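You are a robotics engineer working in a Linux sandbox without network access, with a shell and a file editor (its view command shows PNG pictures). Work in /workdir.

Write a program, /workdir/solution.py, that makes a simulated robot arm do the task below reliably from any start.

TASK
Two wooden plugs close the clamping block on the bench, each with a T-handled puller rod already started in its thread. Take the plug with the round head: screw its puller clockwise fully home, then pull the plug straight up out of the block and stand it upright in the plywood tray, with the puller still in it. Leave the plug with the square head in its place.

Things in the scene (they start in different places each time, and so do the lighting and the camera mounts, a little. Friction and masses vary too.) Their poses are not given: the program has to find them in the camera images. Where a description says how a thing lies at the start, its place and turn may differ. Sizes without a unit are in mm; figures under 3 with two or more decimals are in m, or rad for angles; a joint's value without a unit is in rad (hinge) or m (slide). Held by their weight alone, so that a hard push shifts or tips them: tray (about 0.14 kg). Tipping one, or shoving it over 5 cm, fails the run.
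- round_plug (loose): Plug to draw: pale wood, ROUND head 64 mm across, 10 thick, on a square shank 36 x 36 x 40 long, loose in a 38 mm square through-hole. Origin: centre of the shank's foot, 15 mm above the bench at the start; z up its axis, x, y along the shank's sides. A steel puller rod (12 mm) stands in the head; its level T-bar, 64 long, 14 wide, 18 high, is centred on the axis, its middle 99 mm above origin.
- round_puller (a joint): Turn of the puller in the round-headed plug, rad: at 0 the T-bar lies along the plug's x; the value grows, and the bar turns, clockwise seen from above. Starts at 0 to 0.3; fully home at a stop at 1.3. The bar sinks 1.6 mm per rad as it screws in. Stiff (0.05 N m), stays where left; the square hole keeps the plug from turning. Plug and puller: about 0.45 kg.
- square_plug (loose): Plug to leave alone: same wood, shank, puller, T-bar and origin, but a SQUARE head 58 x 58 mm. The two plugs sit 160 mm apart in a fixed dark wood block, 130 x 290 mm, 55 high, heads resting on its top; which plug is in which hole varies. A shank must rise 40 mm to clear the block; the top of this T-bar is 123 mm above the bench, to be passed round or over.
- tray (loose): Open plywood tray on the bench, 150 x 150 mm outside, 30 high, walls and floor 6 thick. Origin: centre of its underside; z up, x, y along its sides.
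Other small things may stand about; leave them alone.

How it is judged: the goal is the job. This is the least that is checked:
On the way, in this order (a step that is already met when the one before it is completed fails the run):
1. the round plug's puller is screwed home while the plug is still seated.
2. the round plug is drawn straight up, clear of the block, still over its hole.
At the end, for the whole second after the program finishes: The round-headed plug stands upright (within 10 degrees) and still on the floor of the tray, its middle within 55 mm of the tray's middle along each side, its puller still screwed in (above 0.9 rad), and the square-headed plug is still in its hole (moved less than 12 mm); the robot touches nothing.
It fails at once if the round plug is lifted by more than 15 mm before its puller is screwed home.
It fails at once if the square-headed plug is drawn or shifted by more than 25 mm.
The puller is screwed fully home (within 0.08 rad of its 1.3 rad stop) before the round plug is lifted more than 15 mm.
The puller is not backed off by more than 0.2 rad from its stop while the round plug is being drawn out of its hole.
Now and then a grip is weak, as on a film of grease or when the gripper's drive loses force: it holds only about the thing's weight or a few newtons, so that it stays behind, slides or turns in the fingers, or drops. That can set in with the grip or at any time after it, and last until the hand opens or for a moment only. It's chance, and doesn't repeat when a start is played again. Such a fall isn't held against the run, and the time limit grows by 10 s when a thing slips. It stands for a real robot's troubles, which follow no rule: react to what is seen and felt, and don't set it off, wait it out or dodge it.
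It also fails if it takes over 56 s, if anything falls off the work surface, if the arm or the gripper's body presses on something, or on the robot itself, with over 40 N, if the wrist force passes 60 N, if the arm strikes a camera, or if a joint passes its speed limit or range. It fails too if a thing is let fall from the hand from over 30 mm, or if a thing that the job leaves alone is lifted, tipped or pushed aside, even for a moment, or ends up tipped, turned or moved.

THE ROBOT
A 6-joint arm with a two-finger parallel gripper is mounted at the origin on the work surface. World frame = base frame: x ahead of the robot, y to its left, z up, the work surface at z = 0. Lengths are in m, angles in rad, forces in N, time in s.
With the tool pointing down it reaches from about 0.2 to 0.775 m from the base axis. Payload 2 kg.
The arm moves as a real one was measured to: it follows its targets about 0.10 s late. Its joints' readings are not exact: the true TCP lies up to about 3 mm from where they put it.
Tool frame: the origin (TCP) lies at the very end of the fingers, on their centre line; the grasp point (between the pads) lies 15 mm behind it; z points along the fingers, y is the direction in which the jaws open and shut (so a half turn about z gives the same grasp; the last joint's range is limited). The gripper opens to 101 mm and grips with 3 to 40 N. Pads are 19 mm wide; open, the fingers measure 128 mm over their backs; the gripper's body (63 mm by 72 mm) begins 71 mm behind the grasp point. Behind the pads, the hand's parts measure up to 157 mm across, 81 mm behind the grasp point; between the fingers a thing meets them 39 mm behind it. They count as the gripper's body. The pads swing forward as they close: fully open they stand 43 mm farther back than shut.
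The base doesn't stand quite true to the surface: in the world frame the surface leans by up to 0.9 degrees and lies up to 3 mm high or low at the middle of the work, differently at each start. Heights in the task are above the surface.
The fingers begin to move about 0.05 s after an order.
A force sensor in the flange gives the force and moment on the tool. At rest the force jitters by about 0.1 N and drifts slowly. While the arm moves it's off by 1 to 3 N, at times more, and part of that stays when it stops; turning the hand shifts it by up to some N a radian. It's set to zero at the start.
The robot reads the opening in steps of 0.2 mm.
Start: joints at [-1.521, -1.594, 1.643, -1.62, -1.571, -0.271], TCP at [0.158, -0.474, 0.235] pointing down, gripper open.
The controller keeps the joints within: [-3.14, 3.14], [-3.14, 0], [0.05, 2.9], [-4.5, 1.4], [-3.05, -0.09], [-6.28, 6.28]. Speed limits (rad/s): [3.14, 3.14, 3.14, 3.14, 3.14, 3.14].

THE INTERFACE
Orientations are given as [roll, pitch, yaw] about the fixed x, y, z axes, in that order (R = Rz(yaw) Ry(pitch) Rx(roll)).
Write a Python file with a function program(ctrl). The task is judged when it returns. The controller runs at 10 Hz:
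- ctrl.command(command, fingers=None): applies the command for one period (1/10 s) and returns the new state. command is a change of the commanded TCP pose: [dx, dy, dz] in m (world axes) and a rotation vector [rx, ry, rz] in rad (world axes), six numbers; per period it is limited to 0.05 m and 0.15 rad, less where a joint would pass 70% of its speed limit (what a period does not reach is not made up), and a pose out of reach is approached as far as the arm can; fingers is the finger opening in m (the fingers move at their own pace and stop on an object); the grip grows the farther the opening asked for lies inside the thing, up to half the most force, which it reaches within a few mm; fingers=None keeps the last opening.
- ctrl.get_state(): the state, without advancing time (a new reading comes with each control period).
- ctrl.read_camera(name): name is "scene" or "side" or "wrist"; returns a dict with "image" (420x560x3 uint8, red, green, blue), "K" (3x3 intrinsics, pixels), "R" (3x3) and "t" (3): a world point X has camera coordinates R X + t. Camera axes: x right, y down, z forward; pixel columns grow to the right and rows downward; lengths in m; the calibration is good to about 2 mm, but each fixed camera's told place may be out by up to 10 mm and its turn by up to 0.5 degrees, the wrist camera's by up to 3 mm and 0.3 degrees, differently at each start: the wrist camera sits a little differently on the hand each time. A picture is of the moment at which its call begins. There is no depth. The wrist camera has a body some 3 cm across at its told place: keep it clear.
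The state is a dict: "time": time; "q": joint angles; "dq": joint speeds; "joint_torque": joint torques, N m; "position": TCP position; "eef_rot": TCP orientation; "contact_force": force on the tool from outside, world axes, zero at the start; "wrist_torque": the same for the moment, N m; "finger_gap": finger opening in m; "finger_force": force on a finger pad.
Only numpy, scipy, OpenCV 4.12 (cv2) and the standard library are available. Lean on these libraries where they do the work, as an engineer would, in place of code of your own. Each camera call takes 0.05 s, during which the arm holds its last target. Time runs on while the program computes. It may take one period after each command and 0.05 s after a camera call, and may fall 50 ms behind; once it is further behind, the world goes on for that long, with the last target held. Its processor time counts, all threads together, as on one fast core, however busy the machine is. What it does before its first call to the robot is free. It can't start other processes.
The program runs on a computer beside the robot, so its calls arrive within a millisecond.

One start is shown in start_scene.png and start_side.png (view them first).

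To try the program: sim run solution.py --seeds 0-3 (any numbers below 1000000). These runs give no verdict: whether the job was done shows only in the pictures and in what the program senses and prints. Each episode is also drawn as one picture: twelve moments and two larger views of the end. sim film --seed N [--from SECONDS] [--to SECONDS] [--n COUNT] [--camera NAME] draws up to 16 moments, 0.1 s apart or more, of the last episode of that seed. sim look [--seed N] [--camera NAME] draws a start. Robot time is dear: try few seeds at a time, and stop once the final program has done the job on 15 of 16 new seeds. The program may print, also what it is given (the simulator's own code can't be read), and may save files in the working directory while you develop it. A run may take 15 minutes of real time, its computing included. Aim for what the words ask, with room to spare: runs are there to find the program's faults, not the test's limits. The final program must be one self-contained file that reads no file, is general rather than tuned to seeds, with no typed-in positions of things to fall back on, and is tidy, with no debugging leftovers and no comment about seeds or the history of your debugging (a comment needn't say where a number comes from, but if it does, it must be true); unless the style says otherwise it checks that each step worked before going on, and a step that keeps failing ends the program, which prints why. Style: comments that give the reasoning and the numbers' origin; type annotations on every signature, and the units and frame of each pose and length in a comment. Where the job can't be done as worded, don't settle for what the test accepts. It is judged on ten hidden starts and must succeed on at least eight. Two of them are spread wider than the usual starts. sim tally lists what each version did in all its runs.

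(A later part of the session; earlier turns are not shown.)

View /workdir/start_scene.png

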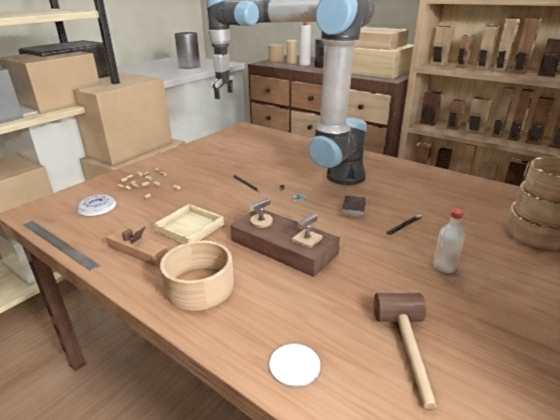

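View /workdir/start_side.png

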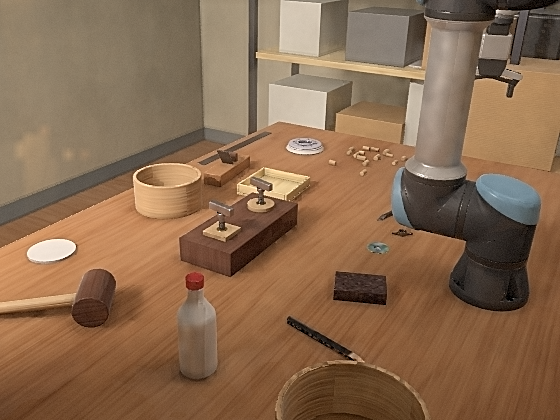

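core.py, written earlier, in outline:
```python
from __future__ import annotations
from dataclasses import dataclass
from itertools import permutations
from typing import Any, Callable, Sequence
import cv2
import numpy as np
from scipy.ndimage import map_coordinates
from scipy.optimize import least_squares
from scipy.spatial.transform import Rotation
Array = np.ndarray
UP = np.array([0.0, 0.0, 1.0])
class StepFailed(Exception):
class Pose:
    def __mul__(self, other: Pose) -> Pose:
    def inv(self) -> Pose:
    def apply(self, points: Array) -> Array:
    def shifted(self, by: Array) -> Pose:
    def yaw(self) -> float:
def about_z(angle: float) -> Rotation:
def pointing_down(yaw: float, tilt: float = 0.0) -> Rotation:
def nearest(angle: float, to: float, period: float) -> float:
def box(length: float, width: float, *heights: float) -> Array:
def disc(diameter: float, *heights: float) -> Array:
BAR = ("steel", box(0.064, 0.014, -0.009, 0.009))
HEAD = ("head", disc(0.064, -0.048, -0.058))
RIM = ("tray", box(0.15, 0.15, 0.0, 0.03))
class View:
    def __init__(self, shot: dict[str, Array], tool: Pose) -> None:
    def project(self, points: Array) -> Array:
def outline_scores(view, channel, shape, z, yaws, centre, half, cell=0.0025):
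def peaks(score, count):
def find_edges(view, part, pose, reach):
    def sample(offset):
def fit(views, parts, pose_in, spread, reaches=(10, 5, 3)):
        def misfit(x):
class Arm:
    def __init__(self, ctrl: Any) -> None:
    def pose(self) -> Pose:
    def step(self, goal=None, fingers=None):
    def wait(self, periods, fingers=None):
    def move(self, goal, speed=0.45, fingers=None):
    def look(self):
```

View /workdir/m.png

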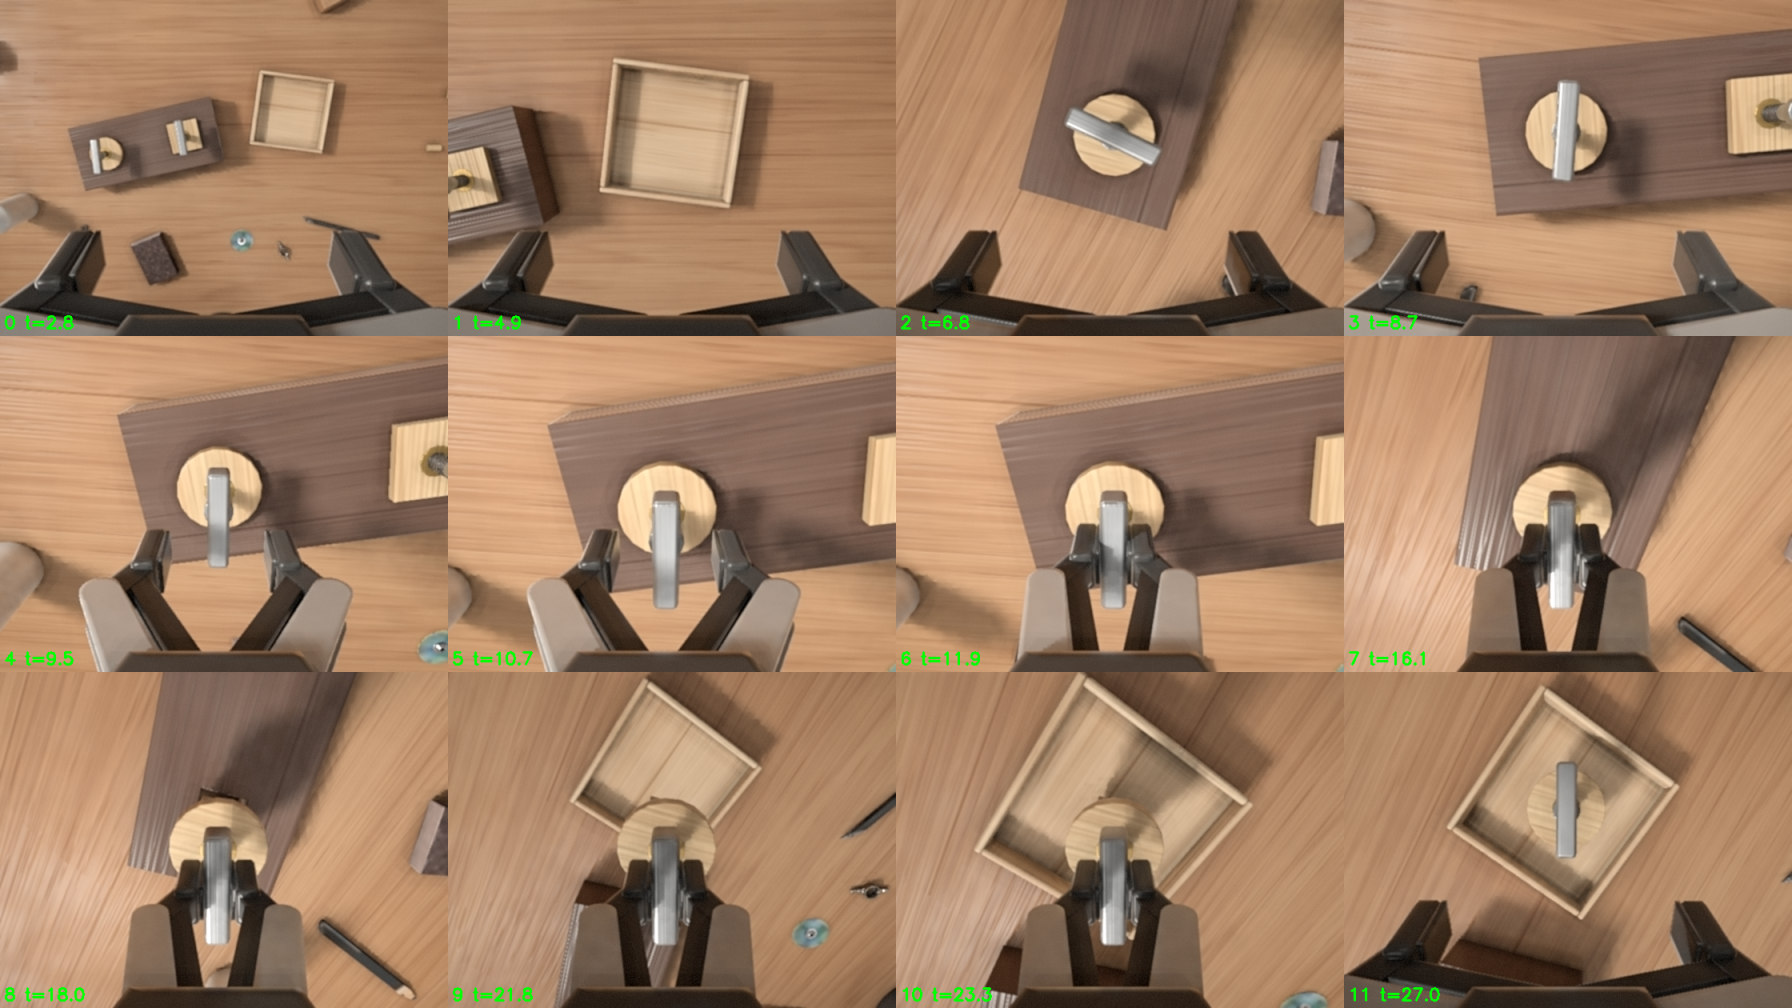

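```bash
cd /workdir; cat > t2.py <<'E'
from core import *
import pickle,time
np.set_printoptions(precision=4,suppress=True)
log,shots=pickle.load(open('d/r_23290.pkl','rb'))
V=[View(s,Pose(s['state']['position'],Rotation.from_euler('xyz',s['state']['eef_rot']))) for s in shots]
for v in V: v.t=v.t-v.R@v.tool.r.apply([.004,-.0002,0])
plug=Pose(np.array([.4561,.2308,.1146]),about_z(.071))
for c in (0,.001,.002,.003,.004):
  B=('steel',np.r_[box(.064,.014-2*c,-.009+c,.009-c),box(.064-2*c,.014,-.009+c,.009-c),box(.064-2*c,.014-2*c,-.009,.009)])
  print('c',c)
  for i in (2,3,4,5):
    print(i,*fit([V[i]],[B],lambda x,v:Pose(plug.p+x[:3],about_z(x[3])*plug.r),[.01,.01,.005,.1]))
  for i in (6,7,8,9,10):
    t=time.process_time()
    print(i,*fit([V[i]],[B,HEAD],lambda x,v:Pose(v.tool.apply([x[0],x[1],x[2]-.018]),about_z(v.tool.yaw)),[.002,.002,.01],(16,8,3)),time.process_time()-t)
c=.0025;B=('steel',np.r_[box(.064,.014-2*c,-.009+c,.009-c),box(.064-2*c,.014,-.009+c,.009-c),box(.064-2*c,.014-2*c,-.009,.009)])
O=[]
for i in (3,4,10):
  im=cv2.resize(shots[i]['image'][...,::-1],None,fx=3,fy=3,interpolation=cv2.INTER_CUBIC)
  P=plug if i<6 else Pose(V[i].tool.apply([0,0,-.018]),about_z(V[i].tool.yaw))
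  for part in (B,HEAD):
    pts,n,seen,ok=find_edges(V[i],part,P,4)
    for a,b,o in zip(V[i].project(P.apply(pts)),seen,ok):
      cv2.circle(im,tuple(np.rint(a*3+1).astype(int).tolist()),1,(255,0,0),-1)
      if o: cv2.circle(im,tuple(np.rint(b*3+1).astype(int).tolist()),1,(0,255,0),-1)
  O.append(im[250:1100,550:1100])
cv2.imwrite('m.png',np.hstack(O))
E
python3 t2.py
```

View /workdir/m.png

```text
c 0
2 [ 0.0001  0.0001 -0.0066  0.0037] 0.5641025641025641
3 [ 0.0004  0.0002 -0.0075 -0.0048] 0.6794871794871795
4 [-0.0072 -0.0003 -0.0174 -0.0059] 0.7441860465116279
5 [-0.0064 -0.0001 -0.0134 -0.0246] 0.6344086021505376
6 [ 0.0007 -0.      0.0021] 0.5224489795918368 0.02195992000000002
7 [-0.002  -0.0003  0.0021] 0.4489795918367347 0.022085629999999856
8 [-0.0002 -0.0001  0.005 ] 0.48360655737704916 0.024613540000000045
9 [-0.0035 -0.0003  0.005 ] 0.5532786885245902 0.02360850999999986
10 [-0.0044 -0.0006  0.0066] 0.5450819672131147 0.024125040000000153
c 0.001
2 [ 0.0001 -0.0001 -0.0056  0.003 ] 0.6125
3 [ 0.0004  0.0001 -0.0066 -0.0049] 0.675
4 [-0.0063 -0.0002 -0.0156 -0.0048] 0.7586206896551724
5 [-0.0052 -0.0001 -0.0113 -0.0277] 0.6630434782608695
6 [ 0.0006 -0.      0.0023] 0.5596707818930041 0.021813290000000096
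7 [-0.0023 -0.0002  0.0036] 0.4691358024691358 0.021730389999999877
8 [ 0.0002 -0.0002  0.0037] 0.5185185185185185 0.024350419999999984
9 [-0.0035 -0.0003  0.0054] 0.5596707818930041 0.027381659999999863
10 [-0.0047 -0.0007  0.0075] 0.551440329218107 0.026398369999999893
c 0.002
2 [ 0.0001  0.0001 -0.004  -0.0008] 0.5365853658536586
3 [ 0.0004  0.0005 -0.005  -0.0118] 0.6097560975609756
4 [-0.0052 -0.0002 -0.0129 -0.0071] 0.7586206896551724
5 [-0.0038  0.     -0.0085 -0.0277] 0.6702127659574468
6 [ 0.0005 -0.0001  0.0024] 0.5655737704918032 0.020185219999999893
7 [-0.0023 -0.0002  0.0042] 0.45901639344262296 0.022164480000000042
8 [ 0.0003 -0.0001  0.0027] 0.5245901639344263 0.02072840000000009
9 [-0.004  -0.0004  0.0066] 0.5737704918032787 0.022592830000000008
10 [-0.0047 -0.0007  0.0076] 0.5983606557377049 0.0205300100000001
c 0.003
2 [ 0.0001 -0.0001 -0.0016  0.0046] 0.6265060240963856
3 [ 0.0004  0.0003 -0.0025 -0.0037] 0.6385542168674698
4 [-0.0035 -0.0001 -0.0088 -0.0076] 0.7727272727272727
5 [-0.0103 -0.0005 -0.015  -0.0168] 0.8043478260869565
6 [ 0.0006 -0.0001  0.0016] 0.5836734693877551 0.023004809999999987
7 [-0.0018 -0.0002  0.0037] 0.4816326530612245 0.029546260000000046
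8 [-0.     -0.0001  0.0019] 0.5102040816326531 0.024598619999999904
9 [-0.0039 -0.0004  0.0055] 0.5802469135802469 0.023950590000000105
10 [-0.0044 -0.0006  0.0062] 0.6255144032921811 0.020185089999999795
c 0.004
2 [ 0.0002 -0.0003  0.0005  0.0071] 0.5476190476190477
3 [ 0.0004 -0.0001 -0.0006 -0.0056] 0.6309523809523809
4 [-0.0021 -0.     -0.0054 -0.0151] 0.7159090909090909
5 [-0.0085 -0.0003 -0.0116 -0.0206] 0.7142857142857143
6 [ 0.0009 -0.      0.0005] 0.6219512195121951 0.0244648799999998
7 [-0.0023 -0.0003  0.0032] 0.516260162601626 0.023936979999999997
8 [-0.0002 -0.0001  0.0014] 0.4878048780487805 0.02728233999999996
9 [-0.0036 -0.0004  0.0041] 0.6016260162601627 0.025644499999999848
10 [-0.0041 -0.0006  0.0049] 0.5853658536585366 0.02365825999999993
```

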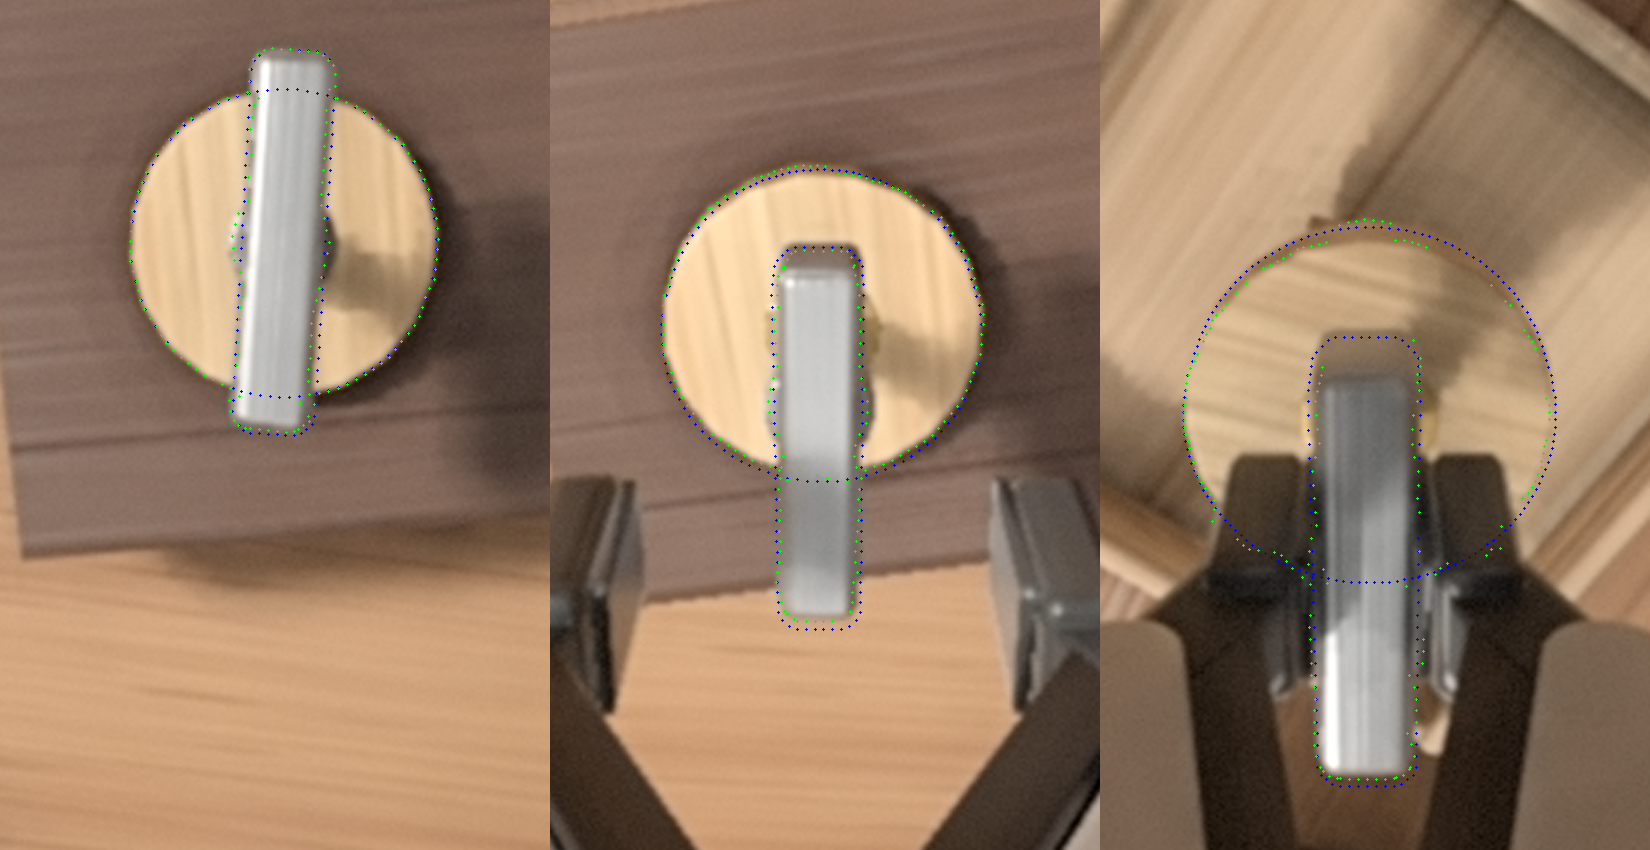

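```bash
cd /workdir; cat > solution.py <<'E'
"""Screw the round plug's puller home, draw the plug and stand it in the tray.

Everything is found with the wrist camera by matching the outlines that the task
gives. The stop of the screw and the floor of the tray are found by touch.

Units are m, rad, N, N m and s. Poses, points and directions are in the world
frame unless a comment names another; yaw is anticlockwise seen from above.
  tool frame: origin at the TCP, z along the fingers, y along the jaws' travel
  plug frame: origin in the middle of the T-bar, x along the bar, z up the rod
  tray frame: origin in the middle of the underside, x and y along the sides
"""
from itertools import permutations
from typing import Any, Callable, NamedTuple, Optional, Sequence

import cv2
import numpy as np
from scipy.ndimage import map_coordinates
from scipy.optimize import least_squares
from scipy.spatial.transform import Rotation

Array = np.ndarray
UP = np.array([0.0, 0.0, 1.0])

# Sizes from the task, m. Heights are above the bench.
PLUG_SPACING = 0.160
BLOCK_TOP = 0.055
BLOCK_HALF = np.array([0.145, 0.065])  # along and across the line of the holes
HEAD_TOP = 0.065
SEATED_BAR = 0.114  # middle of a seated plug's T-bar: 15 + 99 mm
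BAR_OVER_FOOT = 0.097  # 99 mm, less the 2 mm that the bar sinks on its way home
TRAY_FLOOR = 0.006
TRAY_TOP = 0.030
HOME_TURN = 1.3  # rad, clockwise from the plug's x
THREAD_LEAD = 0.0016  # m/rad

PERIOD = 0.1  # s
WORK_MIDDLE = np.array([0.5, 0.0, 0.0])  # m, straight ahead, mid-way through the arm's reach
# The bar's middle is held this far behind the TCP, m: 3 mm deeper than the grasp point.
GRIP_DEPTH = 0.018
# The bar leaves the fingers once it has slid by the grip's depth plus half its height, m.
SLIDE_ROOM = GRIP_DEPTH + 0.009
JAWS_WIDE = 0.101  # m, the fingers are out of the camera's way
JAWS_READY = 0.045  # m, 15 mm free on each side of the bar
CELL = 0.0025  # m, grid of the coarse search: one to two pixels in the survey picture


class StepFailed(Exception):
    """A step did not work and the program has no way left to put it right."""


class GripLost(Exception):
    """The bar is not held as it should be; a fresh grip may cure that."""


# ---------------------------------------------------------------- geometry

class Pose(NamedTuple):
    """A frame as seen from its parent frame."""

    p: Array  # origin, m
    r: Rotation

    def apply(self, points: Array) -> Array:
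        """Take points (m) from this frame to the parent frame."""
        return self.r.apply(points) + self.p

    def local(self, points: Array) -> Array:
        """Take points (m) from the parent frame to this frame."""
        return self.r.inv().apply(points - self.p)

    def moved(self, shift: Array, turn: Sequence[float] = (0.0, 0.0, 0.0)) -> "Pose":
        """Shift (m) and turn about the own origin (rotation vector, rad), both in parent axes."""
        return Pose(self.p + shift, Rotation.from_rotvec(turn) * self.r)

    @property
    def yaw(self) -> float:
        """Heading of the x axis, rad."""
        return heading(self.r.apply([1.0, 0.0, 0.0]))

    @property
    def lean(self) -> float:
        """Angle of the z axis from straight up, rad."""
        return float(np.arccos(np.clip(self.r.apply(UP)[2], -1.0, 1.0)))


def heading(direction: Array) -> float:
    """Yaw of a direction, rad."""
    return float(np.arctan2(direction[1], direction[0]))


def about_z(yaw: float) -> Rotation:
    """An upright orientation with the given yaw (rad)."""
    return Rotation.from_rotvec(yaw * UP)


def pointing_down(yaw: float, tilt: float = 0.0) -> Rotation:
    """Tool orientation with x at the yaw and the fingers swung from straight down towards x (rad)."""
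    return Rotation.from_euler("xyz", [np.pi, -tilt, yaw])


def nearest(angle: float, to: float, period: float) -> float:
    """The angle, plus the whole number of periods that brings it nearest to `to` (all rad)."""
    return to + (angle - to + period / 2) % period - period / 2


def box(length: float, width: float, *heights: float) -> Array:
    """Corners of a rectangle round the z axis at each of the heights (m, own frame)."""
    return np.array([[x * length / 2, y * width / 2, z] for z in heights for x in (-1, 1) for y in (-1, 1)])


def disc(diameter: float, *heights: float) -> Array:
    """Points of a circle round the z axis at each of the heights (m, own frame)."""
    angles = np.linspace(0.0, 2 * np.pi, 48, endpoint=False)
    return np.array([[diameter / 2 * np.cos(a), diameter / 2 * np.sin(a), z] for z in heights for a in angles])


def route(start: Array, goal: Array, obstacle: Array) -> list[Array]:
    """Way points to the goal that pass round the square plug (all x, y in m).

    Going round keeps the load 7 cm lower than going over. The head's radius (32 mm) and
    half the other T-bar (32 mm) need 64 mm between the axes; 100 mm is kept.
    """
    keep_off = min(0.1, np.linalg.norm(start - obstacle) - 0.001)

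    def is_clear(a: Array, b: Array) -> bool:
        share = np.clip((obstacle - a) @ (b - a) / max((b - a) @ (b - a), 1e-9), 0.0, 1.0)
        return bool(np.linalg.norm(a + share * (b - a) - obstacle) >= keep_off)

    def cost(via: Array) -> float:
        # Swinging out beyond both ends, towards whatever else is on the bench, costs extra.
        beyond = max(0.0, np.linalg.norm(via) - max(np.linalg.norm(start), np.linalg.norm(goal)))
        return float(np.linalg.norm(via - start) + np.linalg.norm(goal - via) + 2 * beyond)

    if is_clear(start, goal):
        return [goal]
    rings = obstacle + np.concatenate([disc(diameter, 0.0) for diameter in (0.21, 0.24, 0.28, 0.34)])[:, :2]
    vias = [via for via in rings if is_clear(start, via) and is_clear(via, goal) and np.linalg.norm(via) > 0.25]
    if not vias:
        raise StepFailed("there is no way round the square plug")
    return [min(vias, key=cost), goal]


# ---------------------------------------------------------------- vision

class Part(NamedTuple):
    """A convex solid, and the colour channel in which it is brighter than what lies round it."""

    channel: str
    corners: Array  # m, in the frame of the plug or of the tray


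# Only the bar's top face is used: its bevels (about 1 mm) and sides mirror the wood.
BAR = Part("steel", box(0.062, 0.012, 0.009))
# The head's top lies 49 mm under the bar's middle at the start and 47 mm when home.
ROUND_HEAD = Part("head", disc(0.064, -0.048, -0.058))
SQUARE_HEAD = Part("head", box(0.058, 0.058, -0.048, -0.058))
TRAY = Part("tray", box(0.150, 0.150, 0.0, TRAY_TOP))


class View:
    """A wrist picture with its calibration and the tool pose at which it was taken."""

    def __init__(self, shot: dict[str, Array], tool: Pose, mount_error: Array) -> None:
        """mount_error: the camera's true place less its told place, m, tool frame."""
        self.K, self.R, self.tool = shot["K"], shot["R"], tool
        self.t = shot["t"] - self.R @ tool.r.apply(mount_error)
        # Differences of log colours hardly change in shadow. Pale wood is less red than the
        # bench and yellower than the block, and steel is bluer than any wood; each channel
        # keeps a little brightness as well. Adding 8 counts tames the noise of dark pixels.
        r, g, b = cv2.split(np.log(cv2.GaussianBlur(shot["image"].astype(np.float32), (0, 0), 0.7) + 8))
        self.channel = {"tray": 1.1 * g - r, "head": 1.25 * g - 0.6 * r - 0.4 * b, "steel": 0.55 * b - 0.5 * r}

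    @property
    def eye(self) -> Array:
        """Place of the camera, m."""
        return -self.R.T @ self.t

    def project(self, points: Array) -> Array:
        """Pixels (column, row) of points (m)."""
        scaled = (points @ self.R.T + self.t) @ self.K.T
        return scaled[..., :2] / scaled[..., 2:]


class Search:
    """Coarse search of one view for level outlines, over a square grid on the bench."""

    def __init__(self, view: View, middle: Array, half: float) -> None:
        """The grid reaches `half` (m) to each side of `middle` (m)."""
        self.view, self.size = view, int(2 * half / CELL)
        self.corner = middle[:2] - half
        self.xy = self.corner + CELL * np.dstack(np.meshgrid(*[np.arange(self.size)] * 2))  # m, of each cell

    def match(self, part: Part, height: float, symmetry: float) -> tuple[Array, Array]:
        """Best score and its yaw (rad) in each cell, for the part's outline at a height (m).

        The score is the mean inward part of the unit gradient along the outline: near 1 for
        a perfect match, whatever the contrast. By Gauss's theorem that is one correlation of
        the gradient's divergence with the filled shape. The outline repeats after `symmetry` rad.
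        """
        view = self.view
        to_image = view.K @ np.c_[view.R[:, :2] * CELL, view.R @ np.r_[self.corner, height] + view.t]
        plan = cv2.warpPerspective(view.channel[part.channel], to_image, (self.size, self.size),
                                   flags=cv2.INTER_LINEAR | cv2.WARP_INVERSE_MAP, borderMode=cv2.BORDER_REPLICATE)
        gy, gx = np.gradient(cv2.GaussianBlur(plan, (0, 0), 1.2))
        slope = np.hypot(gx, gy) + 0.006  # the floor keeps wood grain from counting as an edge
        inflow = -np.gradient(gx / slope, axis=1) - np.gradient(gy / slope, axis=0)
        radius = int(np.linalg.norm(part.corners[:, :2], axis=1).max() / CELL) + 2  # cells
        yaws = np.arange(0.0, symmetry + 1e-6, 2.0 / radius)  # a corner moves two cells a step
        scores = []
        for yaw in yaws:
            hull = cv2.convexHull((about_z(yaw).apply(part.corners)[:, :2] / CELL + radius).astype(np.float32))
            fine = np.zeros((4 * (2 * radius + 1),) * 2, np.float32)  # drawn fourfold, for smooth edges
            cv2.fillConvexPoly(fine, np.rint(4 * hull + 1.5).astype(np.int32), 1.0)
            stamp = cv2.resize(fine, None, fx=0.25, fy=0.25, interpolation=cv2.INTER_AREA)
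            scores.append(cv2.filter2D(inflow, -1, stamp) / cv2.arcLength(hull, True))
        return np.max(scores, axis=0), yaws[np.argmax(scores, axis=0)]


def peaks(score: Array, count: int) -> list[tuple[int, int]]:
    """The best cells (row, column) of a search grid, at least 40 mm apart."""
    score, cells = score.copy(), []
    for _ in range(count):
        column, row = cv2.minMaxLoc(score)[3]
        cells.append((row, column))
        cv2.circle(score, (column, row), int(0.04 / CELL), -1.0, cv2.FILLED)
    return cells


def find_edges(view: View, part: Part, pose: Pose, reach: float) -> tuple[Array, Array, Array, Array]:
    """Look for the part's edge within `reach` pixels of where the pose puts its outline.

    Gives, for points about 3 pixels apart: the point (m, part's frame), the outward normal
    in the image, the pixel of the edge, and whether there was a clear edge at all.
    """
    pixels = view.project(pose.apply(part.corners))
    hull = cv2.convexHull(pixels.astype(np.float32), returnPoints=False).ravel()
    points, normals = [], []
    for i, j in zip(hull, np.roll(hull, -1)):
        side = pixels[j] - pixels[i]
        length = np.linalg.norm(side)
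        count = int(np.clip(round(length / 3), 1, 30))
        for share in (np.arange(count) + 0.5) / count:
            points.append(part.corners[i] + share * (part.corners[j] - part.corners[i]))
            normals.append([side[1] / length, -side[0] / length])
    points, normals = np.array(points), np.array(normals)
    expected = view.project(pose.apply(points))
    steps = np.arange(-reach, reach + 0.1, 0.25)

    def profile(offset: float) -> Array:
        at = expected[:, None] + (steps[:, None] + offset) * normals[:, None]
        return map_coordinates(view.channel[part.channel], [at[..., 1], at[..., 0]], order=1, mode="nearest")

    drop = profile(-1.25) + profile(-0.75) - profile(0.75) - profile(1.25)
    best = np.argmax(drop * (1 - 0.5 * (steps / reach) ** 2), axis=1)  # nearer edges are preferred
    clear = (drop[np.arange(len(best)), best] > 0.03) & (np.abs(steps[best]) < reach)
    return points, normals, expected + steps[best, None] * normals, clear


def fit(views: Sequence[View], parts: Sequence[Part], pose_in: Callable[[Array, View], Pose],
        spread: Sequence[float]) -> tuple[Array, float]:
    """Find the x for which pose_in(x, view) lays the parts' outlines on the edges in the views.

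    `spread` is the size expected of each unknown (m or rad), a weak pull towards zero.
    Gives x and the share of the outline that lies within 1.5 pixels of an edge.
    """
    def misfit(x: Array, edges: list[list[Array]]) -> Array:
        return np.concatenate([np.sum((view.project(pose_in(x, view).apply(points)) - seen) * normals, axis=1)[clear]
                               for view, (points, normals, seen, clear) in zip(views, edges)])

    def residuals(x: Array, edges: list[list[Array]]) -> Array:
        return np.r_[misfit(x, edges), 0.5 * x / spread]

    x = np.zeros(len(spread))
    for reach in (10, 5, 3):  # pixels
        edges = [[np.concatenate(column)
                  for column in zip(*(find_edges(view, part, pose_in(x, view), reach) for part in parts))]
                 for view in views]
        x = least_squares(residuals, x, args=(edges,), x_scale=spread, loss="cauchy", f_scale=reach / 5, max_nfev=12).x
    return x, float(np.sum(np.abs(misfit(x, edges)) < 1.5) / sum(len(found[0]) for found in edges))


def fit_upright(view: View, parts: Sequence[Part], guess: Pose, height_spread: float) -> tuple[Pose, float]:
    """Refine the place and yaw of an upright thing whose height is known to height_spread (m)."""
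    x, share = fit([view], parts, lambda x, _: guess.moved(x[:3], x[3] * UP), [0.01, 0.01, height_spread, 0.1])
    return guess.moved(x[:3], x[3] * UP), share


def find_tray(search: Search) -> Optional[Pose]:
    """Rough pose of the tray. It scores about 0.8, other things on the bench 0.5 at most."""
    score, yaw = search.match(TRAY, TRAY_TOP, np.pi / 2)
    cell = peaks(score, 1)[0]
    return Pose(np.r_[search.xy[cell], 0.0], about_z(yaw[cell])) if score[cell] > 0.55 else None


def find_plugs(search: Search) -> Optional[tuple[Pose, Pose]]:
    """Rough poses of the round and the square plug: two heads with T-bars, 160 mm apart."""
    round_score, _ = search.match(ROUND_HEAD, HEAD_TOP, 0.0)
    square_score, square_yaw = search.match(SQUARE_HEAD, HEAD_TOP, np.pi / 2)
    bar_score, bar_yaw = search.match(BAR, SEATED_BAR + 0.009, np.pi)
    # Scoring both ways of naming a pair tells the heads apart more surely than either alone.
    pairs = [((round_score[a] + square_score[b] + bar_score[a] + bar_score[b]) / 4, a, b)
             for a, b in permutations(peaks(np.maximum(round_score, square_score) + bar_score, 5), 2)
             if abs(np.linalg.norm(search.xy[a] - search.xy[b]) - PLUG_SPACING) < 0.012]
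    if not pairs or max(pairs)[0] < 0.58:  # the true pair scores about 0.8
        return None
    _, a, b = max(pairs)

    def refined(cell: tuple[int, int], yaw: float, head: Part) -> Pose:
        guess = Pose(np.r_[search.xy[cell], SEATED_BAR], about_z(yaw))
        x, _ = fit([search.view], [head], lambda x, _: guess.moved(np.r_[x[:2], 0.0], x[2] * UP), [0.005, 0.005, 0.1])
        return guess.moved(np.r_[x[:2], 0.0])

    return refined(a, bar_yaw[a], ROUND_HEAD), refined(b, square_yaw[b], SQUARE_HEAD)


def slide_in_hand(view: View) -> float:
    """How far the bar has slid down the fingers, m: the best of fits begun all along the pads."""
    def fit_from(start: float) -> tuple[float, float]:
        held = Pose(view.tool.p + (GRIP_DEPTH - start) * UP, about_z(view.tool.yaw))
        x, share = fit([view], [BAR, ROUND_HEAD], lambda x, _: held.moved(held.r.apply([0.0, x[1], -x[0]])),
                       [0.005, 0.001])
        return share, start + x[0]

    return max(fit_from(start) for start in np.arange(0.0, SLIDE_ROOM, 0.008))[1]


# ---------------------------------------------------------------- the arm

class Arm:
    """Straight moves to absolute TCP poses, and the arm's senses."""

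    def __init__(self, ctrl: Any) -> None:
        self.ctrl = ctrl
        self.state = ctrl.get_state()
        self.target = self.pose  # the commanded TCP pose
        self.mount_error = np.zeros(3)  # m, tool frame; see View
        self.camera = self.pose.local(self.snapshot().eye)  # m, tool frame

    @property
    def pose(self) -> Pose:
        """The TCP pose by the joints' readings."""
        return Pose(np.array(self.state["position"]), Rotation.from_euler("xyz", self.state["eef_rot"]))

    def step(self, goal: Pose, fingers: Optional[float] = None) -> None:
        """Command a TCP pose close to the last one, and a finger opening (m), for one period."""
        change = np.r_[goal.p - self.target.p, (goal.r * self.target.r.inv()).as_rotvec()]
        self.state = self.ctrl.command(change, fingers)
        self.target = goal

    def settle(self) -> None:
        """Let the arm, which runs a period late, come to rest."""
        for _ in range(2):
            self.step(self.target)

    def move(self, goal: Pose, speed: float = 0.45, fingers: Optional[float] = None,
             watch: Optional[Callable[[], None]] = None) -> None:
        """Go to a TCP pose at no more than `speed` (m/s), calling `watch` after each period.

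        The speeds stay 10% under the controller's limits (0.5 m/s and 1.5 rad/s). Should it
        cut the steps short for a joint's sake all the same, the rest is made up afterwards.
        """
        for _ in range(3):
            start = self.target
            shift, turn = goal.p - start.p, (goal.r * start.r.inv()).as_rotvec()
            duration = np.pi / 2 * max(np.linalg.norm(shift) / speed, np.linalg.norm(turn) / 1.35)
            for phase in np.linspace(0.0, np.pi, int(duration / PERIOD) + 4)[1:]:
                share = (1 - np.cos(phase)) / 2
                self.step(start.moved(share * shift, share * turn), fingers)
                if watch:
                    watch()
            self.settle()
            if np.linalg.norm(self.pose.p - goal.p) < 0.003 and (self.pose.r * goal.r.inv()).magnitude() < 0.015:
                return
            self.target = self.pose
        raise StepFailed(f"the arm cannot reach {goal.p.round(3)}")

    def set_jaws(self, opening: float) -> None:
        """Order an opening (m) and wait until the fingers stand still; full travel takes under 1 s."""
        self.step(self.target, opening)
        for _ in range(12):
            before = self.state["finger_gap"]
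            self.step(self.target)
            if abs(self.state["finger_gap"] - before) < 0.0003:  # the reading comes in 0.2 mm steps
                return

    def snapshot(self) -> View:
        """A wrist picture from where the arm is."""
        return View(self.ctrl.read_camera("wrist"), self.pose, self.mount_error)

    def look_down_on(self, point: Array, height: float, yaw: float) -> View:
        """A picture with the camera at a height (m) straight above a point (m), the tool at a yaw (rad).

        The camera looks back at the fingers by some 0.4 rad, so tilting the hand by 0.3 rad
        puts the point in the middle of the part of the picture that the fingers leave free.
        """
        turn = pointing_down(yaw, 0.3)
        self.move(Pose(np.r_[point[:2], height] - turn.apply(self.camera), turn), fingers=JAWS_WIDE)
        return self.snapshot()


# ---------------------------------------------------------------- the job

class Job:
    """The steps of the task, and what has been learnt about the bench."""

    tray: Pose
    seat: Array  # m, middle of the round plug's T-bar as first seen
    square: Array  # m, middle of the square plug's T-bar
    home_yaw: float  # rad, of the round plug's T-bar when home, the shank square in its hole

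    def __init__(self, arm: Arm) -> None:
        self.arm = arm
        self.grip_gap = 0.0  # m, finger opening on the bar
        self.unloaded = np.zeros(3)  # N, force reading just before the fingers closed

    def survey(self) -> Pose:
        """Find the tray and both plugs, first from high up and then closely. Gives the round plug's pose."""
        tray = plugs = None
        # From 0.74 m the picture spans about 0.9 by 0.5 m of the bench. If that misses
        # something, the camera is shifted (m) to each side, back and ahead.
        for shift, height in (((0.0, 0.0), 0.74), ((0.0, 0.2), 0.68), ((-0.15, 0.0), 0.74),
                              ((0.0, -0.2), 0.68), ((0.15, 0.05), 0.62)):
            middle = WORK_MIDDLE[:2] + shift
            search = Search(self.arm.look_down_on(middle, height, 0.0), middle, 0.48)
            tray, plugs = tray or find_tray(search), plugs or find_plugs(search)
            if tray and plugs:
                break
        else:
            raise StepFailed("the plugs were not found" if tray else "the tray was not found")
        self.measure_tray(tray, 0.0)
        plug = self.measure_seated_plug(plugs[0])
        self.seat = plug.p
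        self.square = plug.p + plugs[1].p - plugs[0].p
        # The holes are square to the line between them, and the bar starts 0 to 0.3 rad
        # clockwise of one of their sides.
        side_yaw = nearest(heading(self.square - self.seat), plug.yaw + 0.15, np.pi / 2)
        self.home_yaw = side_yaw - HOME_TURN
        return plug

    def measure_tray(self, guess: Pose, yaw: float) -> None:
        """Fit the tray from close above, the tool at a yaw (rad). Its size in the picture gives its height."""
        self.tray, share = fit_upright(self.arm.look_down_on(guess.p, 0.42, yaw), [TRAY], guess, 0.005)
        if share < 0.5:
            raise StepFailed("seen closely, the tray is not where it seemed to be")

    def measure_seated_plug(self, guess: Pose) -> Pose:
        """Fit the round plug and the camera's mounting error together.

        Two pictures are taken with the hand turned 1.2 rad between them: the mounting error
        turns with the hand and the plug does not. With the camera 0.36 m up, the fingers
        pass some 4 cm or more over the T-bars.
        """
        yaw = nearest(guess.yaw, 0.3, np.pi)  # the camera faces away from the arm throughout the screwing
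        views = [self.arm.look_down_on(guess.p, 0.36, turn) for turn in (yaw - np.copysign(1.2, yaw), yaw)]
        x, share = fit(views, [ROUND_HEAD, BAR],
                       lambda x, view: guess.moved(x[:3] - view.tool.r.apply([x[4], x[5], 0.0]), x[3] * UP),
                       [0.01, 0.01, 0.005, 0.1, 0.003, 0.003])
        if share < 0.55:
            raise StepFailed("seen closely, the plug does not have a round head")
        self.arm.mount_error = np.array([x[4], x[5], 0.0])
        return guess.moved(x[:3], x[3] * UP)

    def is_seated(self, plug: Pose) -> bool:
        """Whether the plug is at its hole: the shank's play lets the bar stray by some 4 mm."""
        return bool(np.linalg.norm((plug.p - self.seat)[:2]) < 0.007 and plug.p[2] < self.seat[2] + 0.02)

    def is_in_tray(self, plug: Pose) -> bool:
        """Whether the plug stands within 45 mm of the tray's middle; the task allows 55."""
        return bool(np.abs(self.tray.local(plug.p)[:2]).max() < 0.045)

    def find_plug(self, near: Array) -> Pose:
        """Find the round plug again, close to the point (m) at which it left the hand."""
        arm = self.arm
        for _ in range(3):
            view = arm.look_down_on(near, 0.40, arm.target.yaw)
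            search = Search(view, near, 0.15)
            fits = []
            for height in (TRAY_FLOOR + BAR_OVER_FOOT, BLOCK_TOP + BAR_OVER_FOOT):
                score, yaw = search.match(BAR, height + 0.009, np.pi)
                other = view.eye + (self.square - view.eye) * (height - view.eye[2]) / (self.square[2] - view.eye[2])
                score[np.linalg.norm(search.xy - other[:2], axis=2) < 0.04] = -1.0
                cell = peaks(score, 1)[0]
                guess = Pose(np.r_[search.xy[cell], height], about_z(yaw[cell]))
                fits.append(fit_upright(view, [ROUND_HEAD, BAR], guess, 0.005))
            plug, share = max(fits, key=lambda found: found[1])
            if np.linalg.norm(plug.p[:2] - near[:2]) < 0.02:
                if share < 0.4 or plug.p[2] < BAR_OVER_FOOT - 0.02:
                    break
                return plug
            near = plug.p
        raise StepFailed("the plug is not standing where it left the hand")

    def grip(self, plug: Pose) -> None:
        """Close the fingers across the T-bar from above, the tool's axis on the rod's."""
        arm = self.arm
        grasp = Pose(plug.p - GRIP_DEPTH * UP, pointing_down(nearest(plug.yaw, arm.target.yaw, np.pi)))
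        arm.move(grasp.moved((SLIDE_ROOM + 0.015) * UP), fingers=JAWS_READY)
        self.unloaded = np.array(arm.state["contact_force"])
        arm.move(grasp, 0.12, watch=self.watch_force)
        self.unloaded = np.array(arm.state["contact_force"])
        arm.set_jaws(0.0)
        self.grip_gap = arm.state["finger_gap"]
        if abs(self.grip_gap - 0.014) > 0.003:
            raise GripLost(f"the fingers closed to {1000 * self.grip_gap:.1f} mm on the 14 mm bar")

    def watch_force(self) -> None:
        """Stop at 20 N: well over the plug's weight and the sensor's errors, well under the limits."""
        if np.linalg.norm(self.arm.state["contact_force"] - self.unloaded) > 20.0:
            raise GripLost("the hand met resistance")

    def watch_load(self) -> None:
        """Stop if the fingers have closed on nothing, or the load is caught."""
        if self.arm.state["finger_gap"] < self.grip_gap - 0.003:
            raise GripLost("the bar slipped out of the fingers")
        self.watch_force()

    def screw_home(self) -> None:
        """Turn the bar clockwise until the stop is felt where it is due, then take the strain off."""
        arm = self.arm
        start = arm.target
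        home = nearest(start.yaw - self.home_yaw, HOME_TURN / 2, np.pi)  # rad still to go, clockwise
        torques = [arm.state["wrist_torque"][2] + 0.05] * 5  # N m; the thread takes 0.05
        turned, slack = 0.0, start
        # The stop shows up to 0.06 rad late, as the shank first takes up its play in the hole.
        while turned < home + 0.2:
            turned += float(np.clip(home - 0.05 - turned, 0.012, 0.07))  # fast at first, creeping at the end
            arm.step(start.moved(-THREAD_LEAD * turned * UP, -turned * UP))
            self.watch_load()
            if arm.state["finger_gap"] > self.grip_gap + 0.001:  # 0.05 rad across the 19 mm pads
                raise GripLost("the bar turned in the fingers")
            # The reading drifts as the hand turns, so it is compared with its recent level.
            rise = arm.state["wrist_torque"][2] - np.median(torques[-9:])
            torques.append(arm.state["wrist_torque"][2])
            if rise > 0.15:  # three times what the thread takes
                break
            if rise < 0.08:
                slack = Pose(arm.target.p, pointing_down(arm.pose.yaw))
        else:
            raise GripLost("the puller's stop was not felt")
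        if nearest(arm.pose.yaw - self.home_yaw, 0.0, np.pi) > 0.02:
            raise GripLost("the puller stuck short of home")
        arm.move(slack)

    def lift(self, seated: bool) -> None:
        """Pull straight up until the foot clears the block however far the bar may slide."""
        arm = self.arm
        foot = BLOCK_TOP + (self.seat[2] - SEATED_BAR) + SLIDE_ROOM + 0.005  # m
        rise = foot + BAR_OVER_FOOT - GRIP_DEPTH - arm.target.p[2]
        # Screwing leaves the shank's corners against the hole; turning back half its play frees them.
        arm.move(arm.target.moved(rise * UP, (0.03 if seated else 0.0) * UP), 0.1, watch=self.watch_load)
        self.watch_load()

    def carry(self) -> None:
        """Take the plug, level, to over the middle of the tray."""
        arm = self.arm
        for point in route(arm.target.p[:2], self.tray.p[:2], self.square[:2]):
            arm.move(Pose(np.r_[point, arm.target.p[2]], arm.target.r), 0.22, watch=self.watch_load)

    def lower_to(self, floor: float) -> None:
        """Lower the plug until a floor, at about the given height (m), takes its weight."""
        arm = self.arm
        slide = max(0.0, slide_in_hand(arm.snapshot()))
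        touch = floor + BAR_OVER_FOOT - GRIP_DEPTH  # m, height of the TCP at touchdown if nothing slid
        hanging = arm.state["contact_force"][2]
        while arm.target.p[2] > touch - 0.012:
            # Brake to 1 mm a period, 7 mm early: the contact pushes back with about 12 N a mm.
            arm.step(arm.target.moved(-np.clip(0.4 * (arm.target.p[2] - touch - slide - 0.007), 0.001, 0.012) * UP))
            if arm.state["contact_force"][2] - hanging > 3.0:  # N; the plug weighs about 4.4
                arm.step(Pose(np.r_[arm.target.p[:2], arm.pose.p[2]], arm.target.r))
                arm.settle()
                if arm.state["contact_force"][2] - hanging > 2.5:  # at rest, so not an error of motion
                    return
            self.watch_load()
        raise StepFailed("no floor was felt under the plug")

    def let_go(self) -> None:
        """Open the fingers and rise clear of the bar."""
        self.arm.set_jaws(JAWS_READY)
        self.arm.move(self.arm.target.moved((SLIDE_ROOM + 0.015) * UP), 0.2)

    def run(self) -> None:
        """Do the job, taking the plug up again from wherever a failed grip leaves it."""
        plug = self.survey()
        for _ in range(4):
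            try:
                seated = self.is_seated(plug)
                self.grip(plug)
                if seated:
                    self.screw_home()
                self.lift(seated)
                self.carry()
                self.lower_to(self.tray.p[2] + TRAY_FLOOR)
            except GripLost as trouble:
                print(f"{self.arm.state['time']:.1f} s: {trouble}")
            left_at = self.arm.pose.p
            self.let_go()
            plug = self.find_plug(left_at)
            if self.is_in_tray(plug):
                return
        raise StepFailed("the plug is not in the tray after four tries")


def program(ctrl: Any) -> None:
    """Entry point: do the job and say how it ended."""
    cv2.setNumThreads(1)  # all threads' time is charged, so more of them gain nothing
    try:
        Job(Arm(ctrl)).run()
        print("Done: the round plug stands in the tray.")
    except StepFailed as reason:
        print(f"Stopped: {reason}.")
E
cat >> rec.py <<'E'
_fit=fit
def fit(views,parts,pose_in,spread):
    x,q=_fit(views,parts,pose_in,spread)
    if len(spread)>3: print('  fit',[p.channel for p in parts],x,'%.2f'%q,pose_in(x,views[-1]).p)
    return x,q
_sl=slide_in_hand
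def slide_in_hand(v):
    s=_sl(v); print('  slide',s); return s
_sh=Job.screw_home
def _sh2(s):
    _sh(s); print('  home: yaw-home %.3f t=%.1f'%(s.arm.pose.yaw-s.home_yaw,s.arm.state['time']))
Job.screw_home=_sh2
E
cat solution.py rec.py > dev.py; sim run dev.py --seeds 11-14
```

```text
seed 11: ran (26.11 s, 0.46 s of it while the program computed)
  peaks (forces smoothed over 0.04 s; joint_speed as a share of its limit): {'wrist_N': 11.09, 'joint_speed': 0.49}
  printed:
      fit ['tray'] [-0.0043 -0.0007  0.0001 -0.0143] 1.00 [ 0.5357 -0.3107  0.0001]
      fit ['head', 'steel'] [ 0.0032  0.0075  0.0001  0.0092  0.0041 -0.0021] 0.88 [0.4646 0.127  0.1129]
      home: yaw-home -3.177 t=14.5
      slide 0.004489226891861091
      fit ['head', 'steel'] [-0.0007  0.0011 -0.0019  0.0736] 0.55 [ 0.5349 -0.3096  0.1011]
      fit ['head', 'steel'] [-0.0007  0.0011 -0.0508  0.0743] 0.55 [ 0.5349 -0.3096  0.1012]
    Done: the round plug stands in the tray.
    REC d/r_23877.pkl
seed 12: ran (25.5 s, 0.45 s of it while the program computed)
  peaks (forces smoothed over 0.04 s; joint_speed as a share of its limit): {'wrist_N': 11.28, 'joint_speed': 0.47}
  printed:
      fit ['tray'] [-0.0065 -0.0028  0.0098  0.0191] 1.00 [ 0.5785 -0.3628  0.0098]
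      fit ['head', 'steel'] [-0.0004  0.001   0.0068 -0.0338  0.001  -0.0003] 0.90 [0.5366 0.06   0.1205]
      home: yaw-home -3.141 t=14.5
      slide 0.004200271619376603
      fit ['head', 'steel'] [-0.0006  0.0012  0.0059  0.0559] 0.40 [ 0.5777 -0.3616  0.1089]
      fit ['head', 'steel'] [ 0.0008  0.0033 -0.0189 -0.1002] 0.35 [ 0.5791 -0.3594  0.1331]
    Done: the round plug stands in the tray.
    REC d/r_23898.pkl
seed 13: ran (24.92 s, 0.47 s of it while the program computed)
  peaks (forces smoothed over 0.04 s; joint_speed as a share of its limit): {'wrist_N': 9.26, 'joint_speed': 0.49}
  printed:
      fit ['tray'] [-0.0059 -0.0017  0.001  -0.0178] 1.00 [ 0.5641 -0.2317  0.001 ]
      fit ['head', 'steel'] [ 0.0002  0.0056  0.005   0.0047  0.0016 -0.0025] 0.92 [0.4678 0.1608 0.1185]
      home: yaw-home -3.165 t=14.1
      slide 0.004029155870329272
      fit ['head', 'steel'] [ 0.0006  0.0006 -0.0046 -0.0183] 0.65 [ 0.5647 -0.231   0.0984]
      fit ['head', 'steel'] [ 0.0006 -0.0018 -0.0533 -0.0168] 0.63 [ 0.5647 -0.2309  0.0987]
    Done: the round plug stands in the tray.
    REC d/r_23883.pkl
seed 14: ran (26.81 s, 0.46 s of it while the program computed)
  peaks (forces smoothed over 0.04 s; joint_speed as a share of its limit): {'wrist_N': 9.88, 'joint_speed': 0.45}
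  printed:
      fit ['tray'] [-0.0044 -0.0019  0.0039  0.0195] 1.00 [ 0.6356 -0.2144  0.0039]
      fit ['head', 'steel'] [ 0.0025  0.0016  0.0016  0.0234  0.0027 -0.0011] 0.91 [0.5363 0.2764 0.1148]
      home: yaw-home -3.178 t=14.5
      slide 0.00260834902658736
      fit ['head', 'steel'] [-0.0005  0.0008 -0.0016 -0.0676] 0.42 [ 0.635  -0.2136  0.1014]
      fit ['head', 'steel'] [-0.0012  0.0031 -0.027  -0.0814] 0.41 [ 0.6343 -0.2113  0.125 ]
    Done: the round plug stands in the tray.
    REC d/r_23893.pkl
seed 11 drawn, picture: /workdir/pics/film_12_11.png
seed 12 drawn, picture: /workdir/pics/film_12_12.png
seed 13 drawn, picture: /workdir/pics/film_12_13.png
seed 14 drawn, picture: /workdir/pics/film_12_14.png
4 run
```

View /workdir/pics/film_12_12.png

```bash
cd /workdir; python3 -c "
import cv2,numpy as np,pickle
R=[]
for n in (23877,23898,23883,23893):
  l,s=pickle.load(open(f'd/r_{n}.pkl','rb')); R.append(np.vstack([s[i]['image'][:,50:510] for i in (1,-2,-1)]))
cv2.imwrite('m.png',np.hstack(R)[...,::-1])"
```

View /workdir/m.png

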